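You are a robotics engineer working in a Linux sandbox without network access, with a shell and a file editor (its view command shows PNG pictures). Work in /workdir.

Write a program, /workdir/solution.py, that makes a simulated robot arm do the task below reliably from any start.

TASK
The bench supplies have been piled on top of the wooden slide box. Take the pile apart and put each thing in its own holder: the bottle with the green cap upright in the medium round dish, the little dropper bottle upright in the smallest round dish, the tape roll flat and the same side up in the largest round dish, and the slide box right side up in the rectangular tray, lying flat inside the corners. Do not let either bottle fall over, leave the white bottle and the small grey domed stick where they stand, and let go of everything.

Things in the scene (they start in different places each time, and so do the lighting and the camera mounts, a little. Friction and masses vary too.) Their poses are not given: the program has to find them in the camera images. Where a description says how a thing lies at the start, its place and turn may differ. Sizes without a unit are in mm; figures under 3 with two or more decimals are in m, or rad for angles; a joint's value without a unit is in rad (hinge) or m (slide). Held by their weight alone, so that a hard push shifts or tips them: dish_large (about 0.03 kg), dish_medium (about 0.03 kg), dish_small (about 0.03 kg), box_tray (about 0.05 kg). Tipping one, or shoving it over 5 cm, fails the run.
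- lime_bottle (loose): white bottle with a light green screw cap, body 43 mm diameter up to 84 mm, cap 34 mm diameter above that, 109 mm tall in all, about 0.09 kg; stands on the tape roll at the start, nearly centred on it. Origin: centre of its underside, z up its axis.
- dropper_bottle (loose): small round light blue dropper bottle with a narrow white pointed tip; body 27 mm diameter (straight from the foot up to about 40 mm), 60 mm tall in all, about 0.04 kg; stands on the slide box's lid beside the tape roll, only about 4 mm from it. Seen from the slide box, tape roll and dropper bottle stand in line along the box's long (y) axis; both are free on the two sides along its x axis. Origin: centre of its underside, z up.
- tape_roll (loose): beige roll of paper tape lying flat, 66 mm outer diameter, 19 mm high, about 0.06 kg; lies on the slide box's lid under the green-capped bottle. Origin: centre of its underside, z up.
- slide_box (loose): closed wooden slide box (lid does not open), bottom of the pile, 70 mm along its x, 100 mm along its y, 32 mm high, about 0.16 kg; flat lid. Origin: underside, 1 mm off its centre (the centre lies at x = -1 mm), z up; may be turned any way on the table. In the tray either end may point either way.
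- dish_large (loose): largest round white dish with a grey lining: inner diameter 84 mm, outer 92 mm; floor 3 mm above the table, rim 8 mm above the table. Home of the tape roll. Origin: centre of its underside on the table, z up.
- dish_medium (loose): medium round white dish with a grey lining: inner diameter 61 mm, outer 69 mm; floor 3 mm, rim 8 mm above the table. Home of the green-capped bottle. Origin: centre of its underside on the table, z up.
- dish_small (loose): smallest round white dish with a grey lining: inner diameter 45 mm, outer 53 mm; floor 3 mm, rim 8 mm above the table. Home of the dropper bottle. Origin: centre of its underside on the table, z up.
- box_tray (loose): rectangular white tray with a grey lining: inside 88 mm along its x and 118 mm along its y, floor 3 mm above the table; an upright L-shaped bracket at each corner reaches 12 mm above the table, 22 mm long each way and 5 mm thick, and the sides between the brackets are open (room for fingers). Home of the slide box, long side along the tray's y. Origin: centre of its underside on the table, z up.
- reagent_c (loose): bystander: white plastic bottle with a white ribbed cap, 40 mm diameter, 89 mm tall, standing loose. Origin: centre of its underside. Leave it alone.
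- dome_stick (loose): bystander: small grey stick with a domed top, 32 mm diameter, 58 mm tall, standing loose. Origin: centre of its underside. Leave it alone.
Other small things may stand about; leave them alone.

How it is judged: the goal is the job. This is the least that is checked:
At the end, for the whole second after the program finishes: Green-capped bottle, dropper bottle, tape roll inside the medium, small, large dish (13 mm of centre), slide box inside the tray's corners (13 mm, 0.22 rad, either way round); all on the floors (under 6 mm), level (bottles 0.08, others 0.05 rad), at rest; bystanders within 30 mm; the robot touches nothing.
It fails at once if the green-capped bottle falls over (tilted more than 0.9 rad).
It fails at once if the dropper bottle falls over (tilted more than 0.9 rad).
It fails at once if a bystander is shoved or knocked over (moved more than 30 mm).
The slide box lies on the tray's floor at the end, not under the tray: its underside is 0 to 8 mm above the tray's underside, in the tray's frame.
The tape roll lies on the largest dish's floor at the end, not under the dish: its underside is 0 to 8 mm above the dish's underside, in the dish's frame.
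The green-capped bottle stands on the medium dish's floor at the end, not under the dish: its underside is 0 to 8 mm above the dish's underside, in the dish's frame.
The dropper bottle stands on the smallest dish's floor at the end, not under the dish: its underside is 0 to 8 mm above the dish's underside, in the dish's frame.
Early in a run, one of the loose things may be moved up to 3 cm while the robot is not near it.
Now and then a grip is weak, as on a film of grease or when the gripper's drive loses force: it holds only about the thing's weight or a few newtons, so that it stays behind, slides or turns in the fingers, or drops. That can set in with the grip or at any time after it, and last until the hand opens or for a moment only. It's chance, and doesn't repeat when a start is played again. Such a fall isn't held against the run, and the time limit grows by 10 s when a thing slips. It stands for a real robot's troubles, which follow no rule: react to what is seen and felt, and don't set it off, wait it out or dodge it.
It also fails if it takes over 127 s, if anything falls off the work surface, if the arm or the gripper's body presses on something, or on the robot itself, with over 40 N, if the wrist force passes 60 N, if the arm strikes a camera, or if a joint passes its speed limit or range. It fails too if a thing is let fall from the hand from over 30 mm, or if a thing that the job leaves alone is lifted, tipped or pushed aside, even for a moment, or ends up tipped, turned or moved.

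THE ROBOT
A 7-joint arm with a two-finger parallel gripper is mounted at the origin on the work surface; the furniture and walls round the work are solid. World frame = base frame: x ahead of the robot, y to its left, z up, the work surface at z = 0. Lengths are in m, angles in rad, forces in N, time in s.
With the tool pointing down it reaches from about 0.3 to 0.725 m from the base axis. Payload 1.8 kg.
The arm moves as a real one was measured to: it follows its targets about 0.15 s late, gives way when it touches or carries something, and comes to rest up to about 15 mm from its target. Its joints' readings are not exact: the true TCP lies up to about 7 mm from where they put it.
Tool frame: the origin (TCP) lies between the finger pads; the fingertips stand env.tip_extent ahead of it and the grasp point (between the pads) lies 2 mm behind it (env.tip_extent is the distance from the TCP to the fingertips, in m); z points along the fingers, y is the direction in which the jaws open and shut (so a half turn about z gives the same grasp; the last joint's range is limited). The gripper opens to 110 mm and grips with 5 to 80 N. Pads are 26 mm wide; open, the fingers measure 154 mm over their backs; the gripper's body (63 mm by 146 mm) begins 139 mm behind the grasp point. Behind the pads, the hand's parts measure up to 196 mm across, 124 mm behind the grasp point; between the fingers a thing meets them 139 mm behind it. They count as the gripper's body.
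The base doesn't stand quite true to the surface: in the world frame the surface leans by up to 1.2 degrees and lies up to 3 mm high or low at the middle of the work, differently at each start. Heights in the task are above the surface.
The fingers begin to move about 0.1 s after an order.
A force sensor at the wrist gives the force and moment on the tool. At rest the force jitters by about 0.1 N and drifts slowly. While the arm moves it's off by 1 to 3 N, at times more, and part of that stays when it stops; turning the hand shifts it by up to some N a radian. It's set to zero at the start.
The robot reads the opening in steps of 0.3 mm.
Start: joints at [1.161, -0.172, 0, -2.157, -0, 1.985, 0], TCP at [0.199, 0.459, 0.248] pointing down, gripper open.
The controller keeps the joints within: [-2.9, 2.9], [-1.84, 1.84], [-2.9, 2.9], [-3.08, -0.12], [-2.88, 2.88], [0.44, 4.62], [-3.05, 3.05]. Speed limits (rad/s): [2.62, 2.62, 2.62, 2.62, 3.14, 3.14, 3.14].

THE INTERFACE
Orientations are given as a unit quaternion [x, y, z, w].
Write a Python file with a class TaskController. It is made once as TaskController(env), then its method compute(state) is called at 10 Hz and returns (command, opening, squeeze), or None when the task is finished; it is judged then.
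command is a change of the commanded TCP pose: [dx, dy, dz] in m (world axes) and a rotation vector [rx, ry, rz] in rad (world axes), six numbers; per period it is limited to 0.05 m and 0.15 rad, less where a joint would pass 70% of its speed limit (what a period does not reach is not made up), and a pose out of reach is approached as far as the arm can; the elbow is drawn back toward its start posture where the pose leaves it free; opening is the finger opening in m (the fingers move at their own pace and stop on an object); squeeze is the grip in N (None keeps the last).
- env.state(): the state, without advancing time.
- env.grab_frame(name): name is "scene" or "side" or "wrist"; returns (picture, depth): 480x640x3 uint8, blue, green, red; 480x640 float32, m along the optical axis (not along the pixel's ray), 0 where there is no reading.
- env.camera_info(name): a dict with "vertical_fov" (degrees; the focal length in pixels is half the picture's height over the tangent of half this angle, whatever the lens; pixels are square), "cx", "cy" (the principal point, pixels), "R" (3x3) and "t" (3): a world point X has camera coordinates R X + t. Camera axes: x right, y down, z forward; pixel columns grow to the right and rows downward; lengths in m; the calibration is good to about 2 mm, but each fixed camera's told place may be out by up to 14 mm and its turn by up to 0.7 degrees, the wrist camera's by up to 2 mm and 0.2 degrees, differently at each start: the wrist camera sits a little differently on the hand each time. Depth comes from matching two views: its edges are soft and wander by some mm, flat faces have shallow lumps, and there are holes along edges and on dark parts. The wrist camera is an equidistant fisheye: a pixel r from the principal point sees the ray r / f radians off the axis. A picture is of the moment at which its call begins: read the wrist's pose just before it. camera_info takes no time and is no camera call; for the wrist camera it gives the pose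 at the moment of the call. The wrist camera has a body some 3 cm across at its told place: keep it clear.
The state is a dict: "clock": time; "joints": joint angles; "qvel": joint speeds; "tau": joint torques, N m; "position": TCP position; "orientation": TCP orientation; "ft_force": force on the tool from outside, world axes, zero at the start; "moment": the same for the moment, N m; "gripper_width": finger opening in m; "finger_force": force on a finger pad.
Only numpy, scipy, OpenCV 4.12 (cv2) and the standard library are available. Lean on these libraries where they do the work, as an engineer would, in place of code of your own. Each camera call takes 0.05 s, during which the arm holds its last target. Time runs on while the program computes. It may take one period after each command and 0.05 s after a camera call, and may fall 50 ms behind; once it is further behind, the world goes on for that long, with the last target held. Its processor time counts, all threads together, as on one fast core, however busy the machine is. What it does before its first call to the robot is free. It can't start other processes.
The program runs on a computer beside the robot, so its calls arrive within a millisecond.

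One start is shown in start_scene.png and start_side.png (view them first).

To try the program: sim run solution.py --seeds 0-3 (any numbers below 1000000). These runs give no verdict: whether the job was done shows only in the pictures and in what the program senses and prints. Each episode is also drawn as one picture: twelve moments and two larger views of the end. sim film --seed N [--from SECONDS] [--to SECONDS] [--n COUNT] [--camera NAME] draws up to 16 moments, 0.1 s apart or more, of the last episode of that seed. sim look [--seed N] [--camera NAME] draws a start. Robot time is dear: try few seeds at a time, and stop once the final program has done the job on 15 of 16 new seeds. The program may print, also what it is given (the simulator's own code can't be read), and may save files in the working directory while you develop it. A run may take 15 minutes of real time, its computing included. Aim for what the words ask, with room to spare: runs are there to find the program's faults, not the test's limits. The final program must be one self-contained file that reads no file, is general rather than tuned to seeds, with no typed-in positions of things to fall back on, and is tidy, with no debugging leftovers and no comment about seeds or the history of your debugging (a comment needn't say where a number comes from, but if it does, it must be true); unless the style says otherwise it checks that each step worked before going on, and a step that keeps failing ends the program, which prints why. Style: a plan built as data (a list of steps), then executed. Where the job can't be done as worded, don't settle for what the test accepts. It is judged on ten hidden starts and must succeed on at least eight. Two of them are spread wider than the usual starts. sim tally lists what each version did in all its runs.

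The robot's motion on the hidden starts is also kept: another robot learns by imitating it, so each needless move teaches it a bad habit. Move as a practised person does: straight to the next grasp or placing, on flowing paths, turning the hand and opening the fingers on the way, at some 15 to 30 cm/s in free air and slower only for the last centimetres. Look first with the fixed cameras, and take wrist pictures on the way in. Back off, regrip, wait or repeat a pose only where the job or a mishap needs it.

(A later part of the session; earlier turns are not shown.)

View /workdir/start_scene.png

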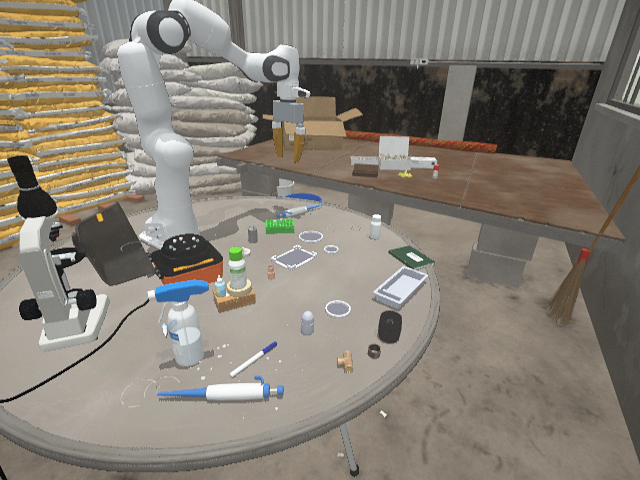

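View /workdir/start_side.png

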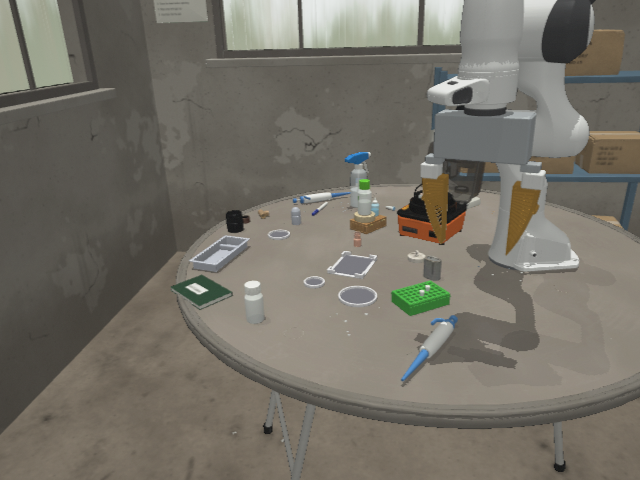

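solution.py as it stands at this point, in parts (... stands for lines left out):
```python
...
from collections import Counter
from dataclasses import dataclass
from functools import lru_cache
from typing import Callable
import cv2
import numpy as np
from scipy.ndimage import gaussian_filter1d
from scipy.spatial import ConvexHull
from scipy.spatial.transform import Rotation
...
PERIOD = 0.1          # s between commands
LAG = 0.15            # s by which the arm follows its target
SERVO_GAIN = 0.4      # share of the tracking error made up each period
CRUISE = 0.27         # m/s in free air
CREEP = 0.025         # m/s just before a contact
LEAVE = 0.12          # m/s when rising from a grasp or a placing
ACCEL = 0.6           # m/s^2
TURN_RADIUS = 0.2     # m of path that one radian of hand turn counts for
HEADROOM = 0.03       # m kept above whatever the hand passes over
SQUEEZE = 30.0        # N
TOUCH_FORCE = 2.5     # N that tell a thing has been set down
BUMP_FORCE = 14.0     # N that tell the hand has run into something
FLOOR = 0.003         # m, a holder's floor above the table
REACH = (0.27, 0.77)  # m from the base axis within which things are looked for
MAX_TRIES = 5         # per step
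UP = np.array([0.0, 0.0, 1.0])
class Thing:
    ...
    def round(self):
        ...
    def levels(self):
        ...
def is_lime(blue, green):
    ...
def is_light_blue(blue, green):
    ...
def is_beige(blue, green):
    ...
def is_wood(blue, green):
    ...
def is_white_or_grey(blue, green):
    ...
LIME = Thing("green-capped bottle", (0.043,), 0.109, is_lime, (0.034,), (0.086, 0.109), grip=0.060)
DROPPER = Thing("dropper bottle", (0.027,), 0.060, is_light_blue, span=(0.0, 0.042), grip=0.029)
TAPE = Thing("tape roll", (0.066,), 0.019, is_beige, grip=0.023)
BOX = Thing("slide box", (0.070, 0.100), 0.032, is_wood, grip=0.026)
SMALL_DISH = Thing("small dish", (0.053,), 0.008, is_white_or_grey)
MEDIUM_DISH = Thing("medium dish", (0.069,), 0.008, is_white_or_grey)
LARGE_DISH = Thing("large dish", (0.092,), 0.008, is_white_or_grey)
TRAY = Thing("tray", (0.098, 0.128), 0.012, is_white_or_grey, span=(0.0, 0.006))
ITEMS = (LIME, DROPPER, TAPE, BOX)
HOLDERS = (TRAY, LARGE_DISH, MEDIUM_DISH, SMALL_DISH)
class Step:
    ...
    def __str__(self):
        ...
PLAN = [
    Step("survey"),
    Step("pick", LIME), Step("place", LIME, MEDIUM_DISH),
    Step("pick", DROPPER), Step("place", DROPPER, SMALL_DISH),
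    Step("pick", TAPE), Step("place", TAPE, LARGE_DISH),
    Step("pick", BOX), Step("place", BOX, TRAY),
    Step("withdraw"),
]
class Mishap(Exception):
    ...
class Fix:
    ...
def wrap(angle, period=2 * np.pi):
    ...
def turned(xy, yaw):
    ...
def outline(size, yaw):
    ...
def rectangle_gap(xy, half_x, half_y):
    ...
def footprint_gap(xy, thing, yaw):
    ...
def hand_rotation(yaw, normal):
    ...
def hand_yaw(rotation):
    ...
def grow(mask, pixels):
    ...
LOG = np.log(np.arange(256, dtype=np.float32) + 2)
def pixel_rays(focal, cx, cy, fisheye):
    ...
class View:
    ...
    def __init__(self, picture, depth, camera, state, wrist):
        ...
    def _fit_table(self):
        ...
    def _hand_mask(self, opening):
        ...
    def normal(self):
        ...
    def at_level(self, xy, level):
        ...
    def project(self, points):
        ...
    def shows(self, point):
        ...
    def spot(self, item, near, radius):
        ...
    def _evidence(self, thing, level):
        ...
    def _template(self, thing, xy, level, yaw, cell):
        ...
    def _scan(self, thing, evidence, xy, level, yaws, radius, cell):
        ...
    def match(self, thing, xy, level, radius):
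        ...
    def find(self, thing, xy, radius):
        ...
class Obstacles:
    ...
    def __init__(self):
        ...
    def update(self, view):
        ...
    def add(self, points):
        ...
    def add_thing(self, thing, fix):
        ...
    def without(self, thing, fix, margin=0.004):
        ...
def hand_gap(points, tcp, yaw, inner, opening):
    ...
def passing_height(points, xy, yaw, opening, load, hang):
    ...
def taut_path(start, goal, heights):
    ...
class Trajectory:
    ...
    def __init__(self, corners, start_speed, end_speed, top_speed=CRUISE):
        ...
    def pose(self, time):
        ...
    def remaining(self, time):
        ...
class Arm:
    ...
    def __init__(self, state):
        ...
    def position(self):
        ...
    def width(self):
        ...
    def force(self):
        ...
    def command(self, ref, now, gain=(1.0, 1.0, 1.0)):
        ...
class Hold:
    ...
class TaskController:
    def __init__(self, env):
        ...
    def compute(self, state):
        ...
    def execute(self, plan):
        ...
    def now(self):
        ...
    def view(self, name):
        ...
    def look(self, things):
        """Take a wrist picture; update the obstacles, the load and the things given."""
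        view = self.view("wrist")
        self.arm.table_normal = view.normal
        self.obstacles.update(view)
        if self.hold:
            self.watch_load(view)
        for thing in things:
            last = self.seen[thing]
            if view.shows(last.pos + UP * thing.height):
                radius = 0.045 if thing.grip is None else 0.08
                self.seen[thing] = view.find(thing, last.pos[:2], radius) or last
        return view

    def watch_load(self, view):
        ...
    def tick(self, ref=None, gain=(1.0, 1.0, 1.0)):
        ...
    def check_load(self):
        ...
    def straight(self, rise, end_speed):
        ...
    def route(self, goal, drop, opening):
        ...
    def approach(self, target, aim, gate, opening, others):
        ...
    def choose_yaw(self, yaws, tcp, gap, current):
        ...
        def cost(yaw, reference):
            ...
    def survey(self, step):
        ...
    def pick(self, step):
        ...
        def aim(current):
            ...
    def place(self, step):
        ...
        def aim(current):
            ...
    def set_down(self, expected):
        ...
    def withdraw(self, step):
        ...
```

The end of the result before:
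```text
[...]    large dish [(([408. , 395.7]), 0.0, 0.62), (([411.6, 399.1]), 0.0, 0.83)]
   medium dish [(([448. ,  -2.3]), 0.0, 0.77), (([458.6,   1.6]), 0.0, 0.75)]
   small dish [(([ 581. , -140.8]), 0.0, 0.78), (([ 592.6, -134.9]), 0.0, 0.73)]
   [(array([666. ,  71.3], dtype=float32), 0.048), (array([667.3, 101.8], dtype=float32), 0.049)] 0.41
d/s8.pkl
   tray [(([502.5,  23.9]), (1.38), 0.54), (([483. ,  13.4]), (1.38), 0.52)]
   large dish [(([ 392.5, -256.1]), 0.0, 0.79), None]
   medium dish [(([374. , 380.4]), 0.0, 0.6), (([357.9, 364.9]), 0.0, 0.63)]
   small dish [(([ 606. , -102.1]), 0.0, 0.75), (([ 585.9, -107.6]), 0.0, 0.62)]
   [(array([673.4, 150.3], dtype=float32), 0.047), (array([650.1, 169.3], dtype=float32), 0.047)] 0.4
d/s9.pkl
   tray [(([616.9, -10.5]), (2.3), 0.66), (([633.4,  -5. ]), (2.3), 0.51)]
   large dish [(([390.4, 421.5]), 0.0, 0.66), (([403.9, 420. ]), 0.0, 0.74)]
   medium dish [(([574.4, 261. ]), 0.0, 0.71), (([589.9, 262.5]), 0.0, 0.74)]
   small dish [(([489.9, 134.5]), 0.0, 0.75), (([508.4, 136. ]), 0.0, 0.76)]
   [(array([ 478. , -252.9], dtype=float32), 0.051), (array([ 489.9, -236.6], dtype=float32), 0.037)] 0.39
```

```bash
cd /workdir; sed -i 's/radius = 0.045 if thing.grip is None else 0.08/radius = 0.06 if thing.grip is None else 0.08/' solution.py
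cat > devtail.py <<'E'


# ======== development logging
import pickle as _pk, os as _os, time as _tm
_Base = TaskController
class TaskController(_Base):
    def __init__(s, env):
        import hashlib
        s.dir = 'log/%s' % hashlib.md5(np.asarray(env.camera_info('scene')['t']).tobytes()).hexdigest()[:6]
        _os.makedirs(s.dir, exist_ok=True)
        for f in _os.listdir(s.dir): _os.remove(s.dir + '/' + f)
        print('LOG', s.dir)
        s.f = open(s.dir + '/log.txt', 'w', buffering=1); s.k = 0
        np.set_printoptions(precision=1, suppress=True, linewidth=200)
        super().__init__(env)
    def view(s, name):
        camera, state = s.env.camera_info(name), s.env.state()
        p, z = s.env.grab_frame(name)
        _pk.dump((p, z.astype('f4'), camera, state, name == 'wrist'), open('%s/f%03d.pkl' % (s.dir, s.k), 'wb'))
        s.f.write('  FRAME %d %s %.2f\n' % (s.k, name, state['clock'])); s.k += 1
        return View(p, z, camera, state, name == 'wrist')
    def look(s, things, *a, **k):
        t = _tm.process_time(); v = super().look(things, *a, **k)
        for th in things:
            f = s.seen.get(th)
            if f: s.f.write('    SEE %s %s %s yaw %.2f lvl %.1f sc %.2f\n' % (th.name, 'new' if f.time == v.time else 'OLD', f.pos * 1e3, f.yaw, f.level * 1e3, f.score))
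        if s.hold: s.f.write('    HOLD %s tw %.3f %s\n' % (s.hold.offset * 1e3, s.hold.twist, getattr(s.hold,'tilt','')))
        s.f.write('    cpu %.3f obst %d\n' % (_tm.process_time() - t, len(s.obstacles.points)))
        return v
    def pick(s, step):
        s.f.write('STEP %s\n' % step); yield from super().pick(step)
    def place(s, step):
        s.f.write('STEP %s\n' % step); yield from super().place(step)
        f, h = s.seen[step.item], s.seen[step.holder]
        print('%.1f placed %s off %.1f lvl %.1f dyaw %.3f' % (s.now, step.item.name, np.linalg.norm(f.pos[:2] - h.pos[:2]) * 1e3, f.level * 1e3, 0 if step.item.round else wrap(f.yaw - h.yaw, np.pi)))
    def compute(s, st):
        a = s.arm; R = Rotation.from_quat(st['orientation'])
        s.f.write('%.2f ref %s %.2f err %s tilt %s F %s w %.1f ff %.1f\n' % (st['clock'], a.ref[:3] * 1e3, a.ref[3], (st['position'] - a.ref[:3]) * 1e3, ((R * a.rotation.inv()).as_rotvec() * 1e3).round(), st['ft_force'], st['gripper_width'] * 1e3, st['finger_force']))
        return super().compute(st)
E
cat > go.sh <<'E'
cat solution.py devtail.py > dev.py; sim run dev.py --seeds $1
E
sh go.sh 0; cat log/*/log.txt | cut -c1-150 | head -330
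```

```text
seed 0: ran (14.07 s, 0.37 s of it while the program computed)
  peaks (forces smoothed over 0.04 s; joint_speed as a share of its limit): {'wrist_N': 2.08, 'joint_speed': 0.23}
  printed:
    LOG log/2e53c2
    4.8 s, pick [green-capped bottle]: the green-capped bottle is not where it was expected
    6.8 s, pick [green-capped bottle]: the green-capped bottle is not where it was expected
    8.8 s, pick [green-capped bottle]: the green-capped bottle is not where it was expected
    10.8 s, pick [green-capped bottle]: the green-capped bottle is not where it was expected
    12.8 s, pick [green-capped bottle]: the green-capped bottle is not where it was expected
    Giving up: pick [green-capped bottle] failed 5 times.
seed 0 drawn, picture: /workdir/pics/film_17_0.png
1 run
0.00 ref [199.2 458.7 246.6] 1.16 err [0. 0. 0.] tilt [0. 0. 0.] F [0. 0. 0.] w 110.5 ff 0.0
  FRAME 0 scene 0.00
  FRAME 1 side 0.05
STEP pick [green-capped bottle]
0.57 ref [200.4 456.  246.4] 1.16 err [-1.1  2.7  0.1] tilt [-3.  1. -0.] F [-0.1 -0.3 -0.1] w 110.5 ff 0.0
0.67 ref [203.5 448.3 246.1] 1.16 err [-4.2 10.3  0.5] tilt [-3.  1. -0.] F [-0.4  0.3  0.2] w 110.5 ff 0.0
0.77 ref [208.9 435.2 245.5] 1.16 err [-8.2 21.8  0.2] tilt [-4.  2. -4.] F [-2.   0.9  1.1] w 110.5 ff 0.0
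0.87 ref [216.5 416.6 244.7] 1.16 err [-11.2  33.1  -1.1] tilt [ -8.   6. -11.] F [-1.3  1.  -0.8] w 110.5 ff 0.0
0.97 ref [226.2 392.8 243.7] 1.16 err [-12.2  41.7  -1.8] tilt [-11.  11. -15.] F [-2.2  0.6 -1.4] w 110.5 ff 0.0
1.07 ref [236.4 368.  242.6] 1.16 err [-10.3  44.1  -1.2] tilt [-12.  12. -17.] F [-0.5  3.2 -0.3] w 110.5 ff 0.0
1.17 ref [246.6 343.2 241.5] 1.16 err [-8.  42.   0.4] tilt [-10.  12. -18.] F [ 1.1  0.1 -1.1] w 84.4 ff 0.0
1.27 ref [256.7 318.4 240.4] 1.16 err [-7.7 38.9  2. ] tilt [ -5.  11. -18.] F [-0.4  0.3 -0.1] w 69.1 ff 0.0
1.37 ref [266.9 293.6 239.4] 1.16 err [-9.1 36.9  3. ] tilt [  1.   9. -16.] F [-0.2  2.4 -1. ] w 67.2 ff 0.0
1.47 ref [277.  268.8 238.3] 1.16 err [-11.   36.1   3.2] tilt [  6.   6. -13.] F [-0.  -0.1 -0.5] w 66.9 ff 0.0
1.57 ref [287.2 244.  237.2] 1.16 err [-12.3  35.8   2.8] tilt [ 10.   2. -10.] F [-1.2  0.3  0.1] w 66.9 ff 0.0
1.67 ref [297.4 219.2 236.1] 1.16 err [-13.   35.6   2.4] tilt [11.  0. -8.] F [ 0.7 -0.8  0.2] w 66.9 ff 0.0
1.77 ref [307.5 194.4 235. ] 1.16 err [-13.4  35.3   2.1] tilt [12. -1. -7.] F [-0.7  2.4 -1.1] w 66.9 ff 0.0
1.87 ref [317.7 169.6 234. ] 1.16 err [-13.6  35.2   2. ] tilt [13. -2. -5.] F [ 0.7 -0.2  0. ] w 66.9 ff 0.0
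1.97 ref [327.8 144.8 232.9] 1.16 err [-13.9  35.1   2.1] tilt [14. -4. -4.] F [ 1.3 -1.  -0.4] w 66.9 ff 0.0
2.07 ref [338.  120.  231.8] 1.16 err [-14.2  35.    2.2] tilt [14. -6. -3.] F [ 0.3 -0.7 -0.6] w 66.9 ff 0.0
2.17 ref [348.2  95.2 230.7] 1.16 err [-14.5  35.    2.3] tilt [15. -7. -2.] F [-0.9  0.2 -0.7] w 66.9 ff 0.0
  FRAME 2 wrist 2.17
    SEE green-capped bottle OLD [ 429.9 -104.3   51. ] yaw 0.00 lvl 51.0 sc 0.00
    SEE medium dish new [424.4  26.8   6.5] yaw 0.00 lvl 0.0 sc 0.43
    SEE dropper bottle OLD [ 429.9 -104.3   32. ] yaw 0.00 lvl 32.0 sc 0.00
    cpu 0.030 obst 8815
2.32 ref [358.4  69.8 229.6] 1.10 err [-12.6  25.8   1.2] tilt [11. -8. 57.] F [-0.   0.1  1.6] w 66.9 ff 0.0
2.42 ref [368.5  44.8 228.5] 1.04 err [-18.5  34.3   1. ] tilt [ 8. -6. 93.] F [0.2 1.8 0.1] w 66.9 ff 0.0
2.52 ref [378.7  19.9 227.5] 1.01 err [-23.6  37.3   0.9] tilt [ 6. -6. 82.] F [-1.6  0.7 -0.9] w 66.9 ff 0.0
  FRAME 3 wrist 2.52
    SEE green-capped bottle OLD [ 429.9 -104.3   51. ] yaw 0.00 lvl 51.0 sc 0.00
    SEE medium dish new [425.4  25.9   6.7] yaw 0.00 lvl 0.0 sc 0.89
    SEE dropper bottle OLD [ 429.9 -104.3   32. ] yaw 0.00 lvl 32.0 sc 0.00
    cpu 0.021 obst 9446
2.67 ref [388.8  -4.9 226.4] 1.00 err [-23.6  25.    2.4] tilt [12. -3. 37.] F [ 0.3 -1.7 -0.4] w 66.9 ff 0.0
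2.77 ref [399.  -29.7 225.3] 0.99 err [-26.9  33.1   3.8] tilt [14. -4. 23.] F [ 0.9  2.6 -1.3] w 66.9 ff 0.0
2.87 ref [409.2 -54.5 224.2] 0.99 err [-26.9  38.3   4.4] tilt [14. -7. 12.] F [0.1 0.1 0.5] w 66.9 ff 0.0
  FRAME 4 wrist 2.87
    SEE green-capped bottle OLD [ 429.9 -104.3   51. ] yaw 0.00 lvl 51.0 sc 0.00
    SEE medium dish new [425.4  24.    6.8] yaw 0.00 lvl 0.0 sc 0.93
    SEE dropper bottle OLD [ 429.9 -104.3   32. ] yaw 0.00 lvl 32.0 sc 0.00
    cpu 0.022 obst 10127
3.02 ref [418.2 -76.5 222.7] 0.99 err [-19.4  24.2   3.6] tilt [ 10. -10.   1.] F [-0.3 -4.3  1.7] w 66.9 ff 0.0
3.12 ref [424.7 -92.5 218.4] 0.99 err [-17.9  22.1   5.9] tilt [ 0. -7.  0.] F [ 0.9  0.3 -0.5] w 66.9 ff 0.0
3.22 ref [ 428.3 -101.2  208.9] 0.99 err [-13.   13.5  12.8] tilt [-10.  -7.   2.] F [-0.1 -1.8  1.5] w 66.9 ff 0.0
  FRAME 5 wrist 3.22
    SEE green-capped bottle OLD [ 429.9 -104.3   51. ] yaw 0.00 lvl 51.0 sc 0.00
    SEE medium dish new [425.4  23.1   6.8] yaw 0.00 lvl 0.0 sc 0.93
    SEE dropper bottle OLD [ 429.9 -104.3   32. ] yaw 0.00 lvl 32.0 sc 0.00
    cpu 0.028 obst 10622
3.37 ref [ 429.7 -104.5  191.8] 0.99 err [-5.9 -0.1 19.7] tilt [-16.   0.   3.] F [ 0.4 -2.7  0.3] w 66.9 ff 0.0
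3.47 ref [ 429.7 -104.5  191.8] 0.99 err [-2.7 -2.2  9.4] tilt [-16.   8.   4.] F [ 0.1 -0.1 -0.1] w 66.9 ff 0.0
3.57 ref [ 429.7 -104.5  191.8] 0.99 err [-0.1 -2.4 -0.5] tilt [-15.  16.   4.] F [ 0.7 -1.3 -1.2] w 66.9 ff 0.0
  FRAME 6 wrist 3.57
    SEE green-capped bottle OLD [ 429.9 -104.3   51. ] yaw 0.00 lvl 51.0 sc 0.00
    SEE medium dish new [425.4  23.2   6.8] yaw 0.00 lvl 0.0 sc 0.91
    SEE dropper bottle OLD [ 429.9 -104.3   32. ] yaw 0.00 lvl 32.0 sc 0.00
    cpu 0.028 obst 10867
3.72 ref [ 429.7 -104.5  191.8] 0.99 err [ 1.7 -1.4 -5.7] tilt [-11.  20.   3.] F [ 0.3  0.1 -0.9] w 66.9 ff 0.0
3.82 ref [ 429.7 -104.5  191.8] 0.99 err [ 2.3 -0.8 -4.7] tilt [-7. 17.  2.] F [ 0.9  0.2 -0.2] w 66.9 ff 0.0
3.92 ref [ 429.7 -104.5  191.8] 0.99 err [ 2.8 -1.2 -3.2] tilt [-4. 13.  0.] F [ 0.4  0.1 -0.7] w 66.9 ff 0.0
  FRAME 7 wrist 3.92
    SEE green-capped bottle OLD [ 429.9 -104.3   51. ] yaw 0.00 lvl 51.0 sc 0.00
    SEE medium dish new [425.4  22.3   6.7] yaw 0.00 lvl 0.0 sc 0.91
    SEE dropper bottle OLD [ 429.9 -104.3   32. ] yaw 0.00 lvl 32.0 sc 0.00
    cpu 0.026 obst 11006
4.07 ref [ 429.7 -104.5  191.8] 0.99 err [ 3.3 -2.   0. ] tilt [-1.  6. -2.] F [ 0.2 -0.1  0.7] w 66.9 ff 0.0
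4.17 ref [ 429.7 -104.5  191.8] 0.99 err [ 3.6 -2.1  2. ] tilt [ 1.  2. -3.] F [ 0.3 -0.6  0.1] w 66.9 ff 0.0
4.27 ref [ 429.7 -104.5  191.8] 0.99 err [ 2.6 -1.3  2.9] tilt [ 2. -0. -3.] F [ 0.7 -0.5  0.3] w 66.9 ff 0.0
  FRAME 8 wrist 4.27
    SEE green-capped bottle OLD [ 429.9 -104.3   51. ] yaw 0.00 lvl 51.0 sc 0.00
    SEE medium dish new [425.4  22.4   6.9] yaw 0.00 lvl 0.0 sc 0.91
    SEE dropper bottle OLD [ 429.9 -104.3   32. ] yaw 0.00 lvl 32.0 sc 0.00
    cpu 0.029 obst 11091
4.42 ref [ 429.7 -104.5  191.8] 1.05 err [-0.4  0.4  2.1] tilt [  3.   2. -60.] F [-0.4  0.4 -0.1] w 66.9 ff 0.0
4.52 ref [ 429.7 -104.5  191.8] 1.11 err [-1.6  1.   1.2] tilt [  3.   3. -93.] F [ 0.3  0.2 -0.5] w 66.9 ff 0.0
4.62 ref [ 429.7 -104.5  191.8] 1.14 err [-2.2  1.3  0.4] tilt [  5.   3. -78.] F [ 0.1 -0.2 -0.2] w 66.9 ff 0.0
  FRAME 9 wrist 4.62
    SEE green-capped bottle OLD [ 429.9 -104.3   51. ] yaw 0.00 lvl 51.0 sc 0.00
    SEE medium dish new [425.4  22.5   6.8] yaw 0.00 lvl 0.0 sc 0.93
    SEE dropper bottle OLD [ 429.9 -104.3   32. ] yaw 0.00 lvl 32.0 sc 0.00
    cpu 0.025 obst 11189
4.77 ref [ 429.7 -104.5  191.8] 1.15 err [-2.2  1.1  0.2] tilt [  8.  -0. -34.] F [-0.5 -0.7 -0.1] w 66.9 ff 0.0
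STEP pick [green-capped bottle]
4.87 ref [ 429.7 -104.5  194.7] 1.15 err [-1.9  1.1 -2.4] tilt [  8.  -2. -11.] F [ 0.2 -0.4 -0.1] w 66.9 ff 0.0
4.97 ref [ 429.7 -104.6  202.4] 1.15 err [-1.5  1.4 -9.3] tilt [ 6. -4.  5.] F [0.1 0.  0.1] w 66.9 ff 0.0
  FRAME 10 wrist 4.97
    SEE green-capped bottle OLD [ 429.9 -104.3   51. ] yaw 0.00 lvl 51.0 sc 0.00
    SEE medium dish new [425.4  22.6   6.8] yaw 0.00 lvl 0.0 sc 0.93
    SEE dropper bottle OLD [ 429.9 -104.3   32. ] yaw 0.00 lvl 32.0 sc 0.00
    cpu 0.027 obst 11338
5.12 ref [ 429.8 -104.8  205.8] 1.15 err [ 0.9  1.4 -9. ] tilt [  1. -12.  15.] F [-0.9  0.2 -0.5] w 66.9 ff 0.0
5.22 ref [ 429.9 -104.9  200.8] 1.15 err [ 3.5  0.9 -0.4] tilt [ -2. -19.  16.] F [ 0.8 -0.6  0.6] w 66.9 ff 0.0
5.32 ref [ 429.9 -105.   189.3] 1.15 err [ 4.4  0.4 12.7] tilt [ -3. -22.  14.] F [-0.2  0.2 -0.5] w 66.9 ff 0.0
  FRAME 11 wrist 5.32
    SEE green-capped bottle OLD [ 429.9 -104.3   51. ] yaw 0.00 lvl 51.0 sc 0.00
    SEE medium dish new [425.4  22.7   7. ] yaw 0.00 lvl 0.0 sc 0.93
    SEE dropper bottle OLD [ 429.9 -104.3   32. ] yaw 0.00 lvl 32.0 sc 0.00
    cpu 0.031 obst 11427
5.47 ref [ 429.9 -105.   189.3] 1.15 err [ 1.3 -0.1  8.4] tilt [ -1. -12.   8.] F [-0.7 -0.  -0.1] w 66.9 ff 0.0
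5.57 ref [ 429.9 -105.   189.3] 1.15 err [-0.6 -0.3  4.6] tilt [-0. -3.  4.] F [ 0.1 -0.5  0.4] w 66.9 ff 0.0
5.67 ref [ 429.9 -105.   189.3] 1.15 err [-1.3 -0.1  2.5] tilt [0. 2. 1.] F [0.7 0.1 0.6] w 66.9 ff 0.0
  FRAME 12 wrist 5.67
    SEE green-capped bottle OLD [ 429.9 -104.3   51. ] yaw 0.00 lvl 51.0 sc 0.00
    SEE medium dish new [425.4  22.8   6.9] yaw 0.00 lvl 0.0 sc 0.92
    SEE dropper bottle OLD [ 429.9 -104.3   32. ] yaw 0.00 lvl 32.0 sc 0.00
    cpu 0.029 obst 11472
5.82 ref [ 429.9 -105.   189.3] 1.15 err [-2.2  0.3 -0.1] tilt [ 0.  9. -2.] F [0.2 0.  0. ] w 66.9 ff 0.0
5.92 ref [ 429.9 -105.   189.3] 1.15 err [-2.6  0.4 -1.1] tilt [ 0. 12. -3.] F [ 0.4 -0.1  0.1] w 66.9 ff 0.0
6.02 ref [ 429.9 -105.   189.3] 1.15 err [-2.8  0.5 -1.4] tilt [ 1. 13. -3.] F [ 0.   0.3 -0.1] w 66.9 ff 0.0
  FRAME 13 wrist 6.02
    SEE green-capped bottle OLD [ 429.9 -104.3   51. ] yaw 0.00 lvl 51.0 sc 0.00
    SEE medium dish new [425.4  22.9   6.9] yaw 0.00 lvl 0.0 sc 0.92
    SEE dropper bottle OLD [ 429.9 -104.3   32. ] yaw 0.00 lvl 32.0 sc 0.00
    cpu 0.028 obst 11519
6.17 ref [ 429.9 -105.   189.3] 1.15 err [-2.   0.3 -0.9] tilt [ 1. 10. -2.] F [-0.3  0.1  0.2] w 66.9 ff 0.0
6.27 ref [ 429.9 -105.   189.3] 1.15 err [-1.2  0.1 -0.4] tilt [ 1.  7. -1.] F [-0.4 -0.3 -0.2] w 66.9 ff 0.0
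6.37 ref [ 429.9 -105.   189.3] 1.15 err [-0.1 -0.1  0.2] tilt [ 1.  3. -0.] F [-0.2 -0.1 -0.1] w 66.9 ff 0.0
  FRAME 14 wrist 6.37
    SEE green-capped bottle OLD [ 429.9 -104.3   51. ] yaw 0.00 lvl 51.0 sc 0.00
    SEE medium dish new [425.4  23.    7. ] yaw 0.00 lvl 0.0 sc 0.92
    SEE dropper bottle OLD [ 429.9 -104.3   32. ] yaw 0.00 lvl 32.0 sc 0.00
    cpu 0.036 obst 11547
6.52 ref [ 429.9 -105.   189.3] 1.15 err [ 0.9 -0.2  0.9] tilt [ 0. -1.  1.] F [-0.4 -0.1 -0.1] w 66.9 ff 0.0
6.62 ref [ 429.9 -105.   189.3] 1.15 err [ 1.1 -0.2  1.1] tilt [ 0. -2.  1.] F [-0.1  0.3  0.1] w 66.9 ff 0.0
6.72 ref [ 429.9 -105.   189.3] 1.15 err [ 0.9 -0.1  1. ] tilt [ 0. -2.  1.] F [0.  0.  0.2] w 66.9 ff 0.0
  FRAME 15 wrist 6.72
    SEE green-capped bottle OLD [ 429.9 -104.3   51. ] yaw 0.00 lvl 51.0 sc 0.00
    SEE medium dish new [425.4  23.    7. ] yaw 0.00 lvl 0.0 sc 0.92
    SEE dropper bottle OLD [ 429.9 -104.3   32. ] yaw 0.00 lvl 32.0 sc 0.00
    cpu 0.027 obst 11566
STEP pick [green-capped bottle]
6.87 ref [ 429.9 -105.   192.3] 1.15 err [ 0.3  0.1 -2.7] tilt [-0. -1.  1.] F [-0.2  0.3 -0. ] w 66.9 ff 0.0
6.97 ref [ 429.9 -105.   200.6] 1.15 err [  0.3   0.  -10.9] tilt [-0. -1.  0.] F [-0.3  0.2 -0.3] w 66.9 ff 0.0
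  FRAME 16 wrist 6.97
    SEE green-capped bottle OLD [ 429.9 -104.3   51. ] yaw 0.00 lvl 51.0 sc 0.00
    SEE medium dish new [425.4  23.1   7. ] yaw 0.00 lvl 0.0 sc 0.91
    SEE dropper bottle OLD [ 429.9 -104.3   32. ] yaw 0.00 lvl 32.0 sc 0.00
    cpu 0.027 obst 11601
7.12 ref [ 429.9 -105.   205.6] 1.15 err [  2.3  -0.6 -13. ] tilt [-3. -7. -0.] F [-0.4  0.7  0.2] w 66.9 ff 0.0
7.22 ref [ 429.9 -105.   201.8] 1.15 err [ 5.1 -1.2 -5.2] tilt [ -4. -15.  -1.] F [-0.1  0.7 -0.1] w 66.9 ff 0.0
7.32 ref [ 429.9 -105.   191.1] 1.15 err [ 6.7 -1.4  8.6] tilt [ -5. -22.  -1.] F [0.1 0.2 0.6] w 66.9 ff 0.0
  FRAME 17 wrist 7.32
    SEE green-capped bottle OLD [ 429.9 -104.3   51. ] yaw 0.00 lvl 51.0 sc 0.00
    SEE medium dish new [425.4  22.2   7.1] yaw 0.00 lvl 0.0 sc 0.91
    SEE dropper bottle OLD [ 429.9 -104.3   32. ] yaw 0.00 lvl 32.0 sc 0.00
    cpu 0.028 obst 11644
7.47 ref [ 429.9 -105.   191.1] 1.15 err [ 4.6 -1.   6.5] tilt [ -3. -18.  -1.] F [-0.4  0.6 -0.2] w 66.9 ff 0.0
7.57 ref [ 429.9 -105.   191.1] 1.15 err [ 2.8 -0.6  4.5] tilt [ -2. -14.  -1.] F [ 0.1  0.4 -0.5] w 66.9 ff 0.0
7.67 ref [ 429.9 -105.   191.1] 1.15 err [ 2.2 -0.4  3.8] tilt [ -1. -12.  -0.] F [-0.1  0.3 -0.3] w 66.9 ff 0.0
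  FRAME 18 wrist 7.67
    SEE green-capped bottle OLD [ 429.9 -104.3   51. ] yaw 0.00 lvl 51.0 sc 0.00
    SEE medium dish new [425.4  22.3   7.1] yaw 0.00 lvl 0.0 sc 0.92
    SEE dropper bottle OLD [ 429.9 -104.3   32. ] yaw 0.00 lvl 32.0 sc 0.00
    cpu 0.031 obst 11671
7.82 ref [ 429.9 -105.   191.1] 1.15 err [ 0.9 -0.   1.6] tilt [-1. -7.  0.] F [ 0.2  0.5 -0.1] w 66.9 ff 0.0
7.92 ref [ 429.9 -105.   191.1] 1.15 err [0.3 0.1 0.2] tilt [-0. -4.  0.] F [-0.1  1.   0.4] w 66.9 ff 0.0
8.02 ref [ 429.9 -105.   191.1] 1.15 err [-0.1  0.1 -1.1] tilt [-0. -1.  0.] F [-0.1 -0.2 -0. ] w 66.9 ff 0.0
  FRAME 19 wrist 8.02
    SEE green-capped bottle OLD [ 429.9 -104.3   51. ] yaw 0.00 lvl 51.0 sc 0.00
    SEE medium dish new [425.4  22.4   7.1] yaw 0.00 lvl 0.0 sc 0.92
    SEE dropper bottle OLD [ 429.9 -104.3   32. ] yaw 0.00 lvl 32.0 sc 0.00
    cpu 0.030 obst 11691
8.17 ref [ 429.9 -105.   191.1] 1.15 err [-0.5  0.1 -2. ] tilt [-0.  2.  0.] F [-0.1  0.2  0.1] w 66.9 ff 0.0
8.27 ref [ 429.9 -105.   191.1] 1.15 err [-0.5  0.  -2. ] tilt [-0.  2.  0.] F [0.  0.3 0.1] w 66.9 ff 0.0
8.37 ref [ 429.9 -105.   191.1] 1.15 err [-0.5  0.  -1.9] tilt [-0.  1.  0.] F [-0.1 -0.1  0. ] w 66.9 ff 0.0
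  FRAME 20 wrist 8.37
    SEE green-capped bottle OLD [ 429.9 -104.3   51. ] yaw 0.00 lvl 51.0 sc 0.00
    SEE medium dish new [425.4  22.5   7.1] yaw 0.00 lvl 0.0 sc 0.91
    SEE dropper bottle OLD [ 429.9 -104.3   32. ] yaw 0.00 lvl 32.0 sc 0.00
    cpu 0.030 obst 11704
8.52 ref [ 429.9 -105.   191.1] 1.15 err [-0.5 -0.  -1.8] tilt [-0.  1. -0.] F [-0.1  0.1  0. ] w 66.9 ff 0.0
8.62 ref [ 429.9 -105.   191.1] 1.15 err [-0.4  0.  -1.7] tilt [ 0.  1. -0.] F [-0.  -0.2  0.2] w 66.9 ff 0.0
8.72 ref [ 429.9 -105.   191.1] 1.15 err [-0.4  0.1 -1.7] tilt [ 0.  1. -0.] F [0.  0.  0.2] w 66.9 ff 0.0
  FRAME 21 wrist 8.72
    SEE green-capped bottle OLD [ 429.9 -104.3   51. ] yaw 0.00 lvl 51.0 sc 0.00
    SEE medium dish new [425.4  22.6   7.1] yaw 0.00 lvl 0.0 sc 0.92
    SEE dropper bottle OLD [ 429.9 -104.3   32. ] yaw 0.00 lvl 32.0 sc 0.00
    cpu 0.030 obst 11723
STEP pick [green-capped bottle]
8.87 ref [ 429.9 -105.   194. ] 1.15 err [-0.3  0.1 -4.4] tilt [-0.  1. -0.] F [-0.3  0.2 -0.4] w 66.9 ff 0.0
8.97 ref [ 429.9 -105.   201.8] 1.15 err [  0.5  -0.1 -11. ] tilt [-1. -1. -0.] F [-0.6 -0.6 -0.1] w 66.9 ff 0.0
  FRAME 22 wrist 8.97
    SEE green-capped bottle OLD [ 429.9 -104.3   51. ] yaw 0.00 lvl 51.0 sc 0.00
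    SEE medium dish new [425.4  22.7   7.1] yaw 0.00 lvl 0.0 sc 0.92
    SEE dropper bottle OLD [ 429.9 -104.3   32. ] yaw 0.00 lvl 32.0 sc 0.00
    cpu 0.027 obst 11734
9.12 ref [ 429.9 -105.   205.6] 1.15 err [ 2.1 -0.7 -7.2] tilt [-1. -1. -0.] F [-0.3 -0.5  0.6] w 66.9 ff 0.0
9.22 ref [ 429.9 -105.   200.7] 1.15 err [ 2.6 -0.8  3. ] tilt [-1. -2. -0.] F [-0.2 -0.8  0.1] w 66.9 ff 0.0
9.32 ref [ 429.9 -105.   189.4] 1.15 err [ 1.8 -0.5 16.2] tilt [-0. -1. -0.] F [-0.2  0.2  0.7] w 66.9 ff 0.0
  FRAME 23 wrist 9.32
    SEE green-capped bottle OLD [ 429.9 -104.3   51. ] yaw 0.00 lvl 51.0 sc 0.00
    SEE medium dish new [425.4  22.8   7.2] yaw 0.00 lvl 0.0 sc 0.93
    SEE dropper bottle OLD [ 429.9 -104.3   32. ] yaw 0.00 lvl 32.0 sc 0.00
    cpu 0.027 obst 11759
9.47 ref [ 429.9 -105.   189.4] 1.15 err [-3.7  1.   9.9] tilt [ 4. 13.  1.] F [-0.  -0.6  0. ] w 66.9 ff 0.0
9.57 ref [ 429.9 -105.   189.4] 1.15 err [-7.3  1.8  5.3] tilt [ 6. 23.  1.] F [ 0.  -0.2 -0.4] w 66.9 ff 0.0
9.67 ref [ 429.9 -105.   189.4] 1.15 err [-8.4  2.1  3.4] tilt [ 7. 27.  1.] F [-0.1 -0.4  0.5] w 66.9 ff 0.0
  FRAME 24 wrist 9.67
    SEE green-capped bottle OLD [ 429.9 -104.3   51. ] yaw 0.00 lvl 51.0 sc 0.00
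    SEE medium dish new [425.4  22.9   7.1] yaw 0.00 lvl 0.0 sc 0.93
    SEE dropper bottle OLD [ 429.9 -104.3   32. ] yaw 0.00 lvl 32.0 sc 0.00
    cpu 0.030 obst 11781
9.82 ref [ 429.9 -105.   189.4] 1.15 err [-7.   1.8  1.1] tilt [ 6. 24.  1.] F [ 0.2  0.1 -0.3] w 66.9 ff 0.0
9.92 ref [ 429.9 -105.   189.4] 1.15 err [-4.7  1.3 -0.1] tilt [ 4. 18.  1.] F [-0.2  0.5 -0.4] w 66.9 ff 0.0
10.02 ref [ 429.9 -105.   189.4] 1.15 err [-1.8  0.5 -1.1] tilt [2. 9. 1.] F [-0.5  0.7 -0.8] w 66.9 ff 0.0
  FRAME 25 wrist 10.02
    SEE green-capped bottle OLD [ 429.9 -104.3   51. ] yaw 0.00 lvl 51.0 sc 0.00
    SEE medium dish new [425.4  22.9   7.1] yaw 0.00 lvl 0.0 sc 0.92
    SEE dropper bottle OLD [ 429.9 -104.3   32. ] yaw 0.00 lvl 32.0 sc 0.00
    cpu 0.026 obst 11797
10.17 ref [ 429.9 -105.   189.4] 1.15 err [ 1.4 -0.3 -1.7] tilt [-0. -2. -0.] F [-0.2  0.7 -0.1] w 66.9 ff 0.0
10.27 ref [ 429.9 -105.   189.4] 1.15 err [ 2.3 -0.6 -1.5] tilt [-1. -5. -0.] F [-0.3 -0.  -0.2] w 66.9 ff 0.0
10.37 ref [ 429.9 -105.   189.4] 1.15 err [ 2.7 -0.7 -1.4] tilt [-1. -6. -0.] F [-0.2 -0.   0.1] w 66.9 ff 0.0
  FRAME 26 wrist 10.37
    SEE green-capped bottle OLD [ 429.9 -104.3   51. ] yaw 0.00 lvl 51.0 sc 0.00
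    SEE medium dish new [425.4  23.    7.1] yaw 0.00 lvl 0.0 sc 0.91
    SEE dropper bottle OLD [ 429.9 -104.3   32. ] yaw 0.00 lvl 32.0 sc 0.00
    cpu 0.034 obst 11813
10.52 ref [ 429.9 -105.   189.4] 1.15 err [ 2.7 -0.7 -1.3] tilt [-2. -6. -1.] F [-0.   0.1  0. ] w 66.9 ff 0.0
10.62 ref [ 429.9 -105.   189.4] 1.15 err [ 2.7 -0.7 -1.3] tilt [-2. -6. -1.] F [-0.   0.   0.1] w 66.9 ff 0.0
10.72 ref [ 429.9 -105.   189.4] 1.15 err [ 2.7 -0.7 -1.3] tilt [-2. -6. -0.] F [0.  0.  0.3] w 66.9 ff 0.0
  FRAME 27 wrist 10.72
    SEE green-capped bottle OLD [ 429.9 -104.3   51. ] yaw 0.00 lvl 51.0 sc 0.00
    SEE medium dish new [425.4  22.1   7.1] yaw 0.00 lvl 0.0 sc 0.91
    SEE dropper bottle OLD [ 429.9 -104.3   32. ] yaw 0.00 lvl 32.0 sc 0.00
    cpu 0.028 obst 11820
STEP pick [green-capped bottle]
10.87 ref [ 429.9 -105.   192.4] 1.15 err [ 2.7 -0.7 -4.3] tilt [-2. -6. -0.] F [0.  0.1 0.1] w 66.9 ff 0.0
10.97 ref [ 429.9 -105.   200.7] 1.15 err [  2.8  -0.8 -12.1] tilt [-2. -7. -0.] F [ 0.2  0.2 -0.6] w 66.9 ff 0.0
  FRAME 28 wrist 10.97
    SEE green-capped bottle OLD [ 429.9 -104.3   51. ] yaw 0.00 lvl 51.0 sc 0.00
    SEE medium dish new [425.4  22.2   7.1] yaw 0.00 lvl 0.0 sc 0.91
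    SEE dropper bottle OLD [ 429.9 -104.3   32. ] yaw 0.00 lvl 32.0 sc 0.00
    cpu 0.030 obst 11832
11.12 ref [ 429.9 -105.   205.6] 1.15 err [  5.1  -1.3 -11.1] tilt [ -5. -19.  -0.] F [-0.5 -0.8 -0.5] w 66.9 ff 0.0
11.22 ref [ 429.9 -105.   201.7] 1.15 err [ 5.5 -1.3 -1.5] tilt [ -6. -25.  -1.] F [-0.7  0.7 -0.9] w 66.9 ff 0.0
11.32 ref [ 429.9 -105.   191. ] 1.15 err [ 3.8 -0.8 12.9] tilt [ -5. -25.  -1.] F [-0.7 -0.4  0.9] w 66.9 ff 0.0
  FRAME 29 wrist 11.32
    SEE green-capped bottle OLD [ 429.9 -104.3   51. ] yaw 0.00 lvl 51.0 sc 0.00
    SEE medium dish new [425.5  22.3   7.2] yaw 0.00 lvl 0.0 sc 0.92
    SEE dropper bottle OLD [ 429.9 -104.3   32. ] yaw 0.00 lvl 32.0 sc 0.00
    cpu 0.030 obst 11853
11.47 ref [ 429.9 -105.   191. ] 1.15 err [-0.   0.2  9.3] tilt [ -2. -13.  -0.] F [-0.3 -0.2 -1.3] w 66.9 ff 0.0
11.57 ref [ 429.9 -105.   191. ] 1.15 err [-1.8  0.6  5.7] tilt [-1. -5.  0.] F [-0.1  0.3 -0. ] w 66.9 ff 0.0
11.67 ref [ 429.9 -105.   191. ] 1.15 err [-2.5  0.7  3.2] tilt [0. 0. 0.] F [-0.  -0.4  0.5] w 66.9 ff 0.0
  FRAME 30 wrist 11.67
    SEE green-capped bottle OLD [ 429.9 -104.3   51. ] yaw 0.00 lvl 51.0 sc 0.00
    SEE medium dish new [425.5  22.4   7.2] yaw 0.00 lvl 0.0 sc 0.92
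    SEE dropper bottle OLD [ 429.9 -104.3   32. ] yaw 0.00 lvl 32.0 sc 0.00
    cpu 0.025 obst 11861
11.82 ref [ 429.9 -105.   191. ] 1.15 err [-3.7  0.9 -0.5] tilt [2. 9. 0.] F [-0.3 -0.3 -0.1] w 66.9 ff 0.0
11.92 ref [ 429.9 -105.   191. ] 1.15 err [-4.3  0.9 -2.1] tilt [ 3. 12.  0.] F [ 0.7 -0.   0.1] w 66.9 ff 0.0
12.02 ref [ 429.9 -105.   191. ] 1.15 err [-4.4  1.  -2.7] tilt [ 3. 14.  0.] F [ 0.2 -0.1 -0.4] w 66.9 ff 0.0
  FRAME 31 wrist 12.02
    SEE green-capped bottle OLD [ 429.9 -104.3   51. ] yaw 0.00 lvl 51.0 sc 0.00
    SEE medium dish new [425.5  22.5   7.1] yaw 0.00 lvl 0.0 sc 0.92
    SEE dropper bottle OLD [ 429.9 -104.3   32. ] yaw 0.00 lvl 32.0 sc 0.00
    cpu 0.026 obst 11877
12.17 ref [ 429.9 -105.   191. ] 1.15 err [-4.1  1.  -2.4] tilt [ 3. 13.  0.] F [-0.  -0.  -0.3] w 66.9 ff 0.0
12.27 ref [ 429.9 -105.   191. ] 1.15 err [-3.5  0.8 -1.8] tilt [ 3. 12.  0.] F [-0.4  0.3 -0.2] w 66.9 ff 0.0
12.37 ref [ 429.9 -105.   191. ] 1.15 err [-2.4  0.6 -0.7] tilt [2. 9. 0.] F [-0.   0.5 -0.2] w 66.9 ff 0.0
  FRAME 32 wrist 12.37
    SEE green-capped bottle OLD [ 429.9 -104.3   51. ] yaw 0.00 lvl 51.0 sc 0.00
    SEE medium dish new [425.5  22.6   7.1] yaw 0.00 lvl 0.0 sc 0.92
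    SEE dropper bottle OLD [ 429.9 -104.3   32. ] yaw 0.00 lvl 32.0 sc 0.00
    cpu 0.029 obst 11888
12.52 ref [ 429.9 -105.   191. ] 1.15 err [-1.1  0.3  0.6] tilt [2. 6. 0.] F [ 0.3  0.5 -0.1] w 66.9 ff 0.0
12.62 ref [ 429.9 -105.   191. ] 1.15 err [-0.8  0.3  0.9] tilt [2. 6. 0.] F [0.2 0.2 0.2] w 66.9 ff 0.0
12.72 ref [ 429.9 -105.   191. ] 1.15 err [-0.8  0.3  0.9] tilt [2. 6. 0.] F [ 0.1  0.3 -0.2] w 66.9 ff 0.0
  FRAME 33 wrist 12.72
    SEE green-capped bottle OLD [ 429.9 -104.3   51. ] yaw 0.00 lvl 51.0 sc 0.00
    SEE medium dish new [425.5  22.7   7.1] yaw 0.00 lvl 0.0 sc 0.92
    SEE dropper bottle OLD [ 429.9 -104.3   32. ] yaw 0.00 lvl 32.0 sc 0.00
    cpu 0.027 obst 11893
```

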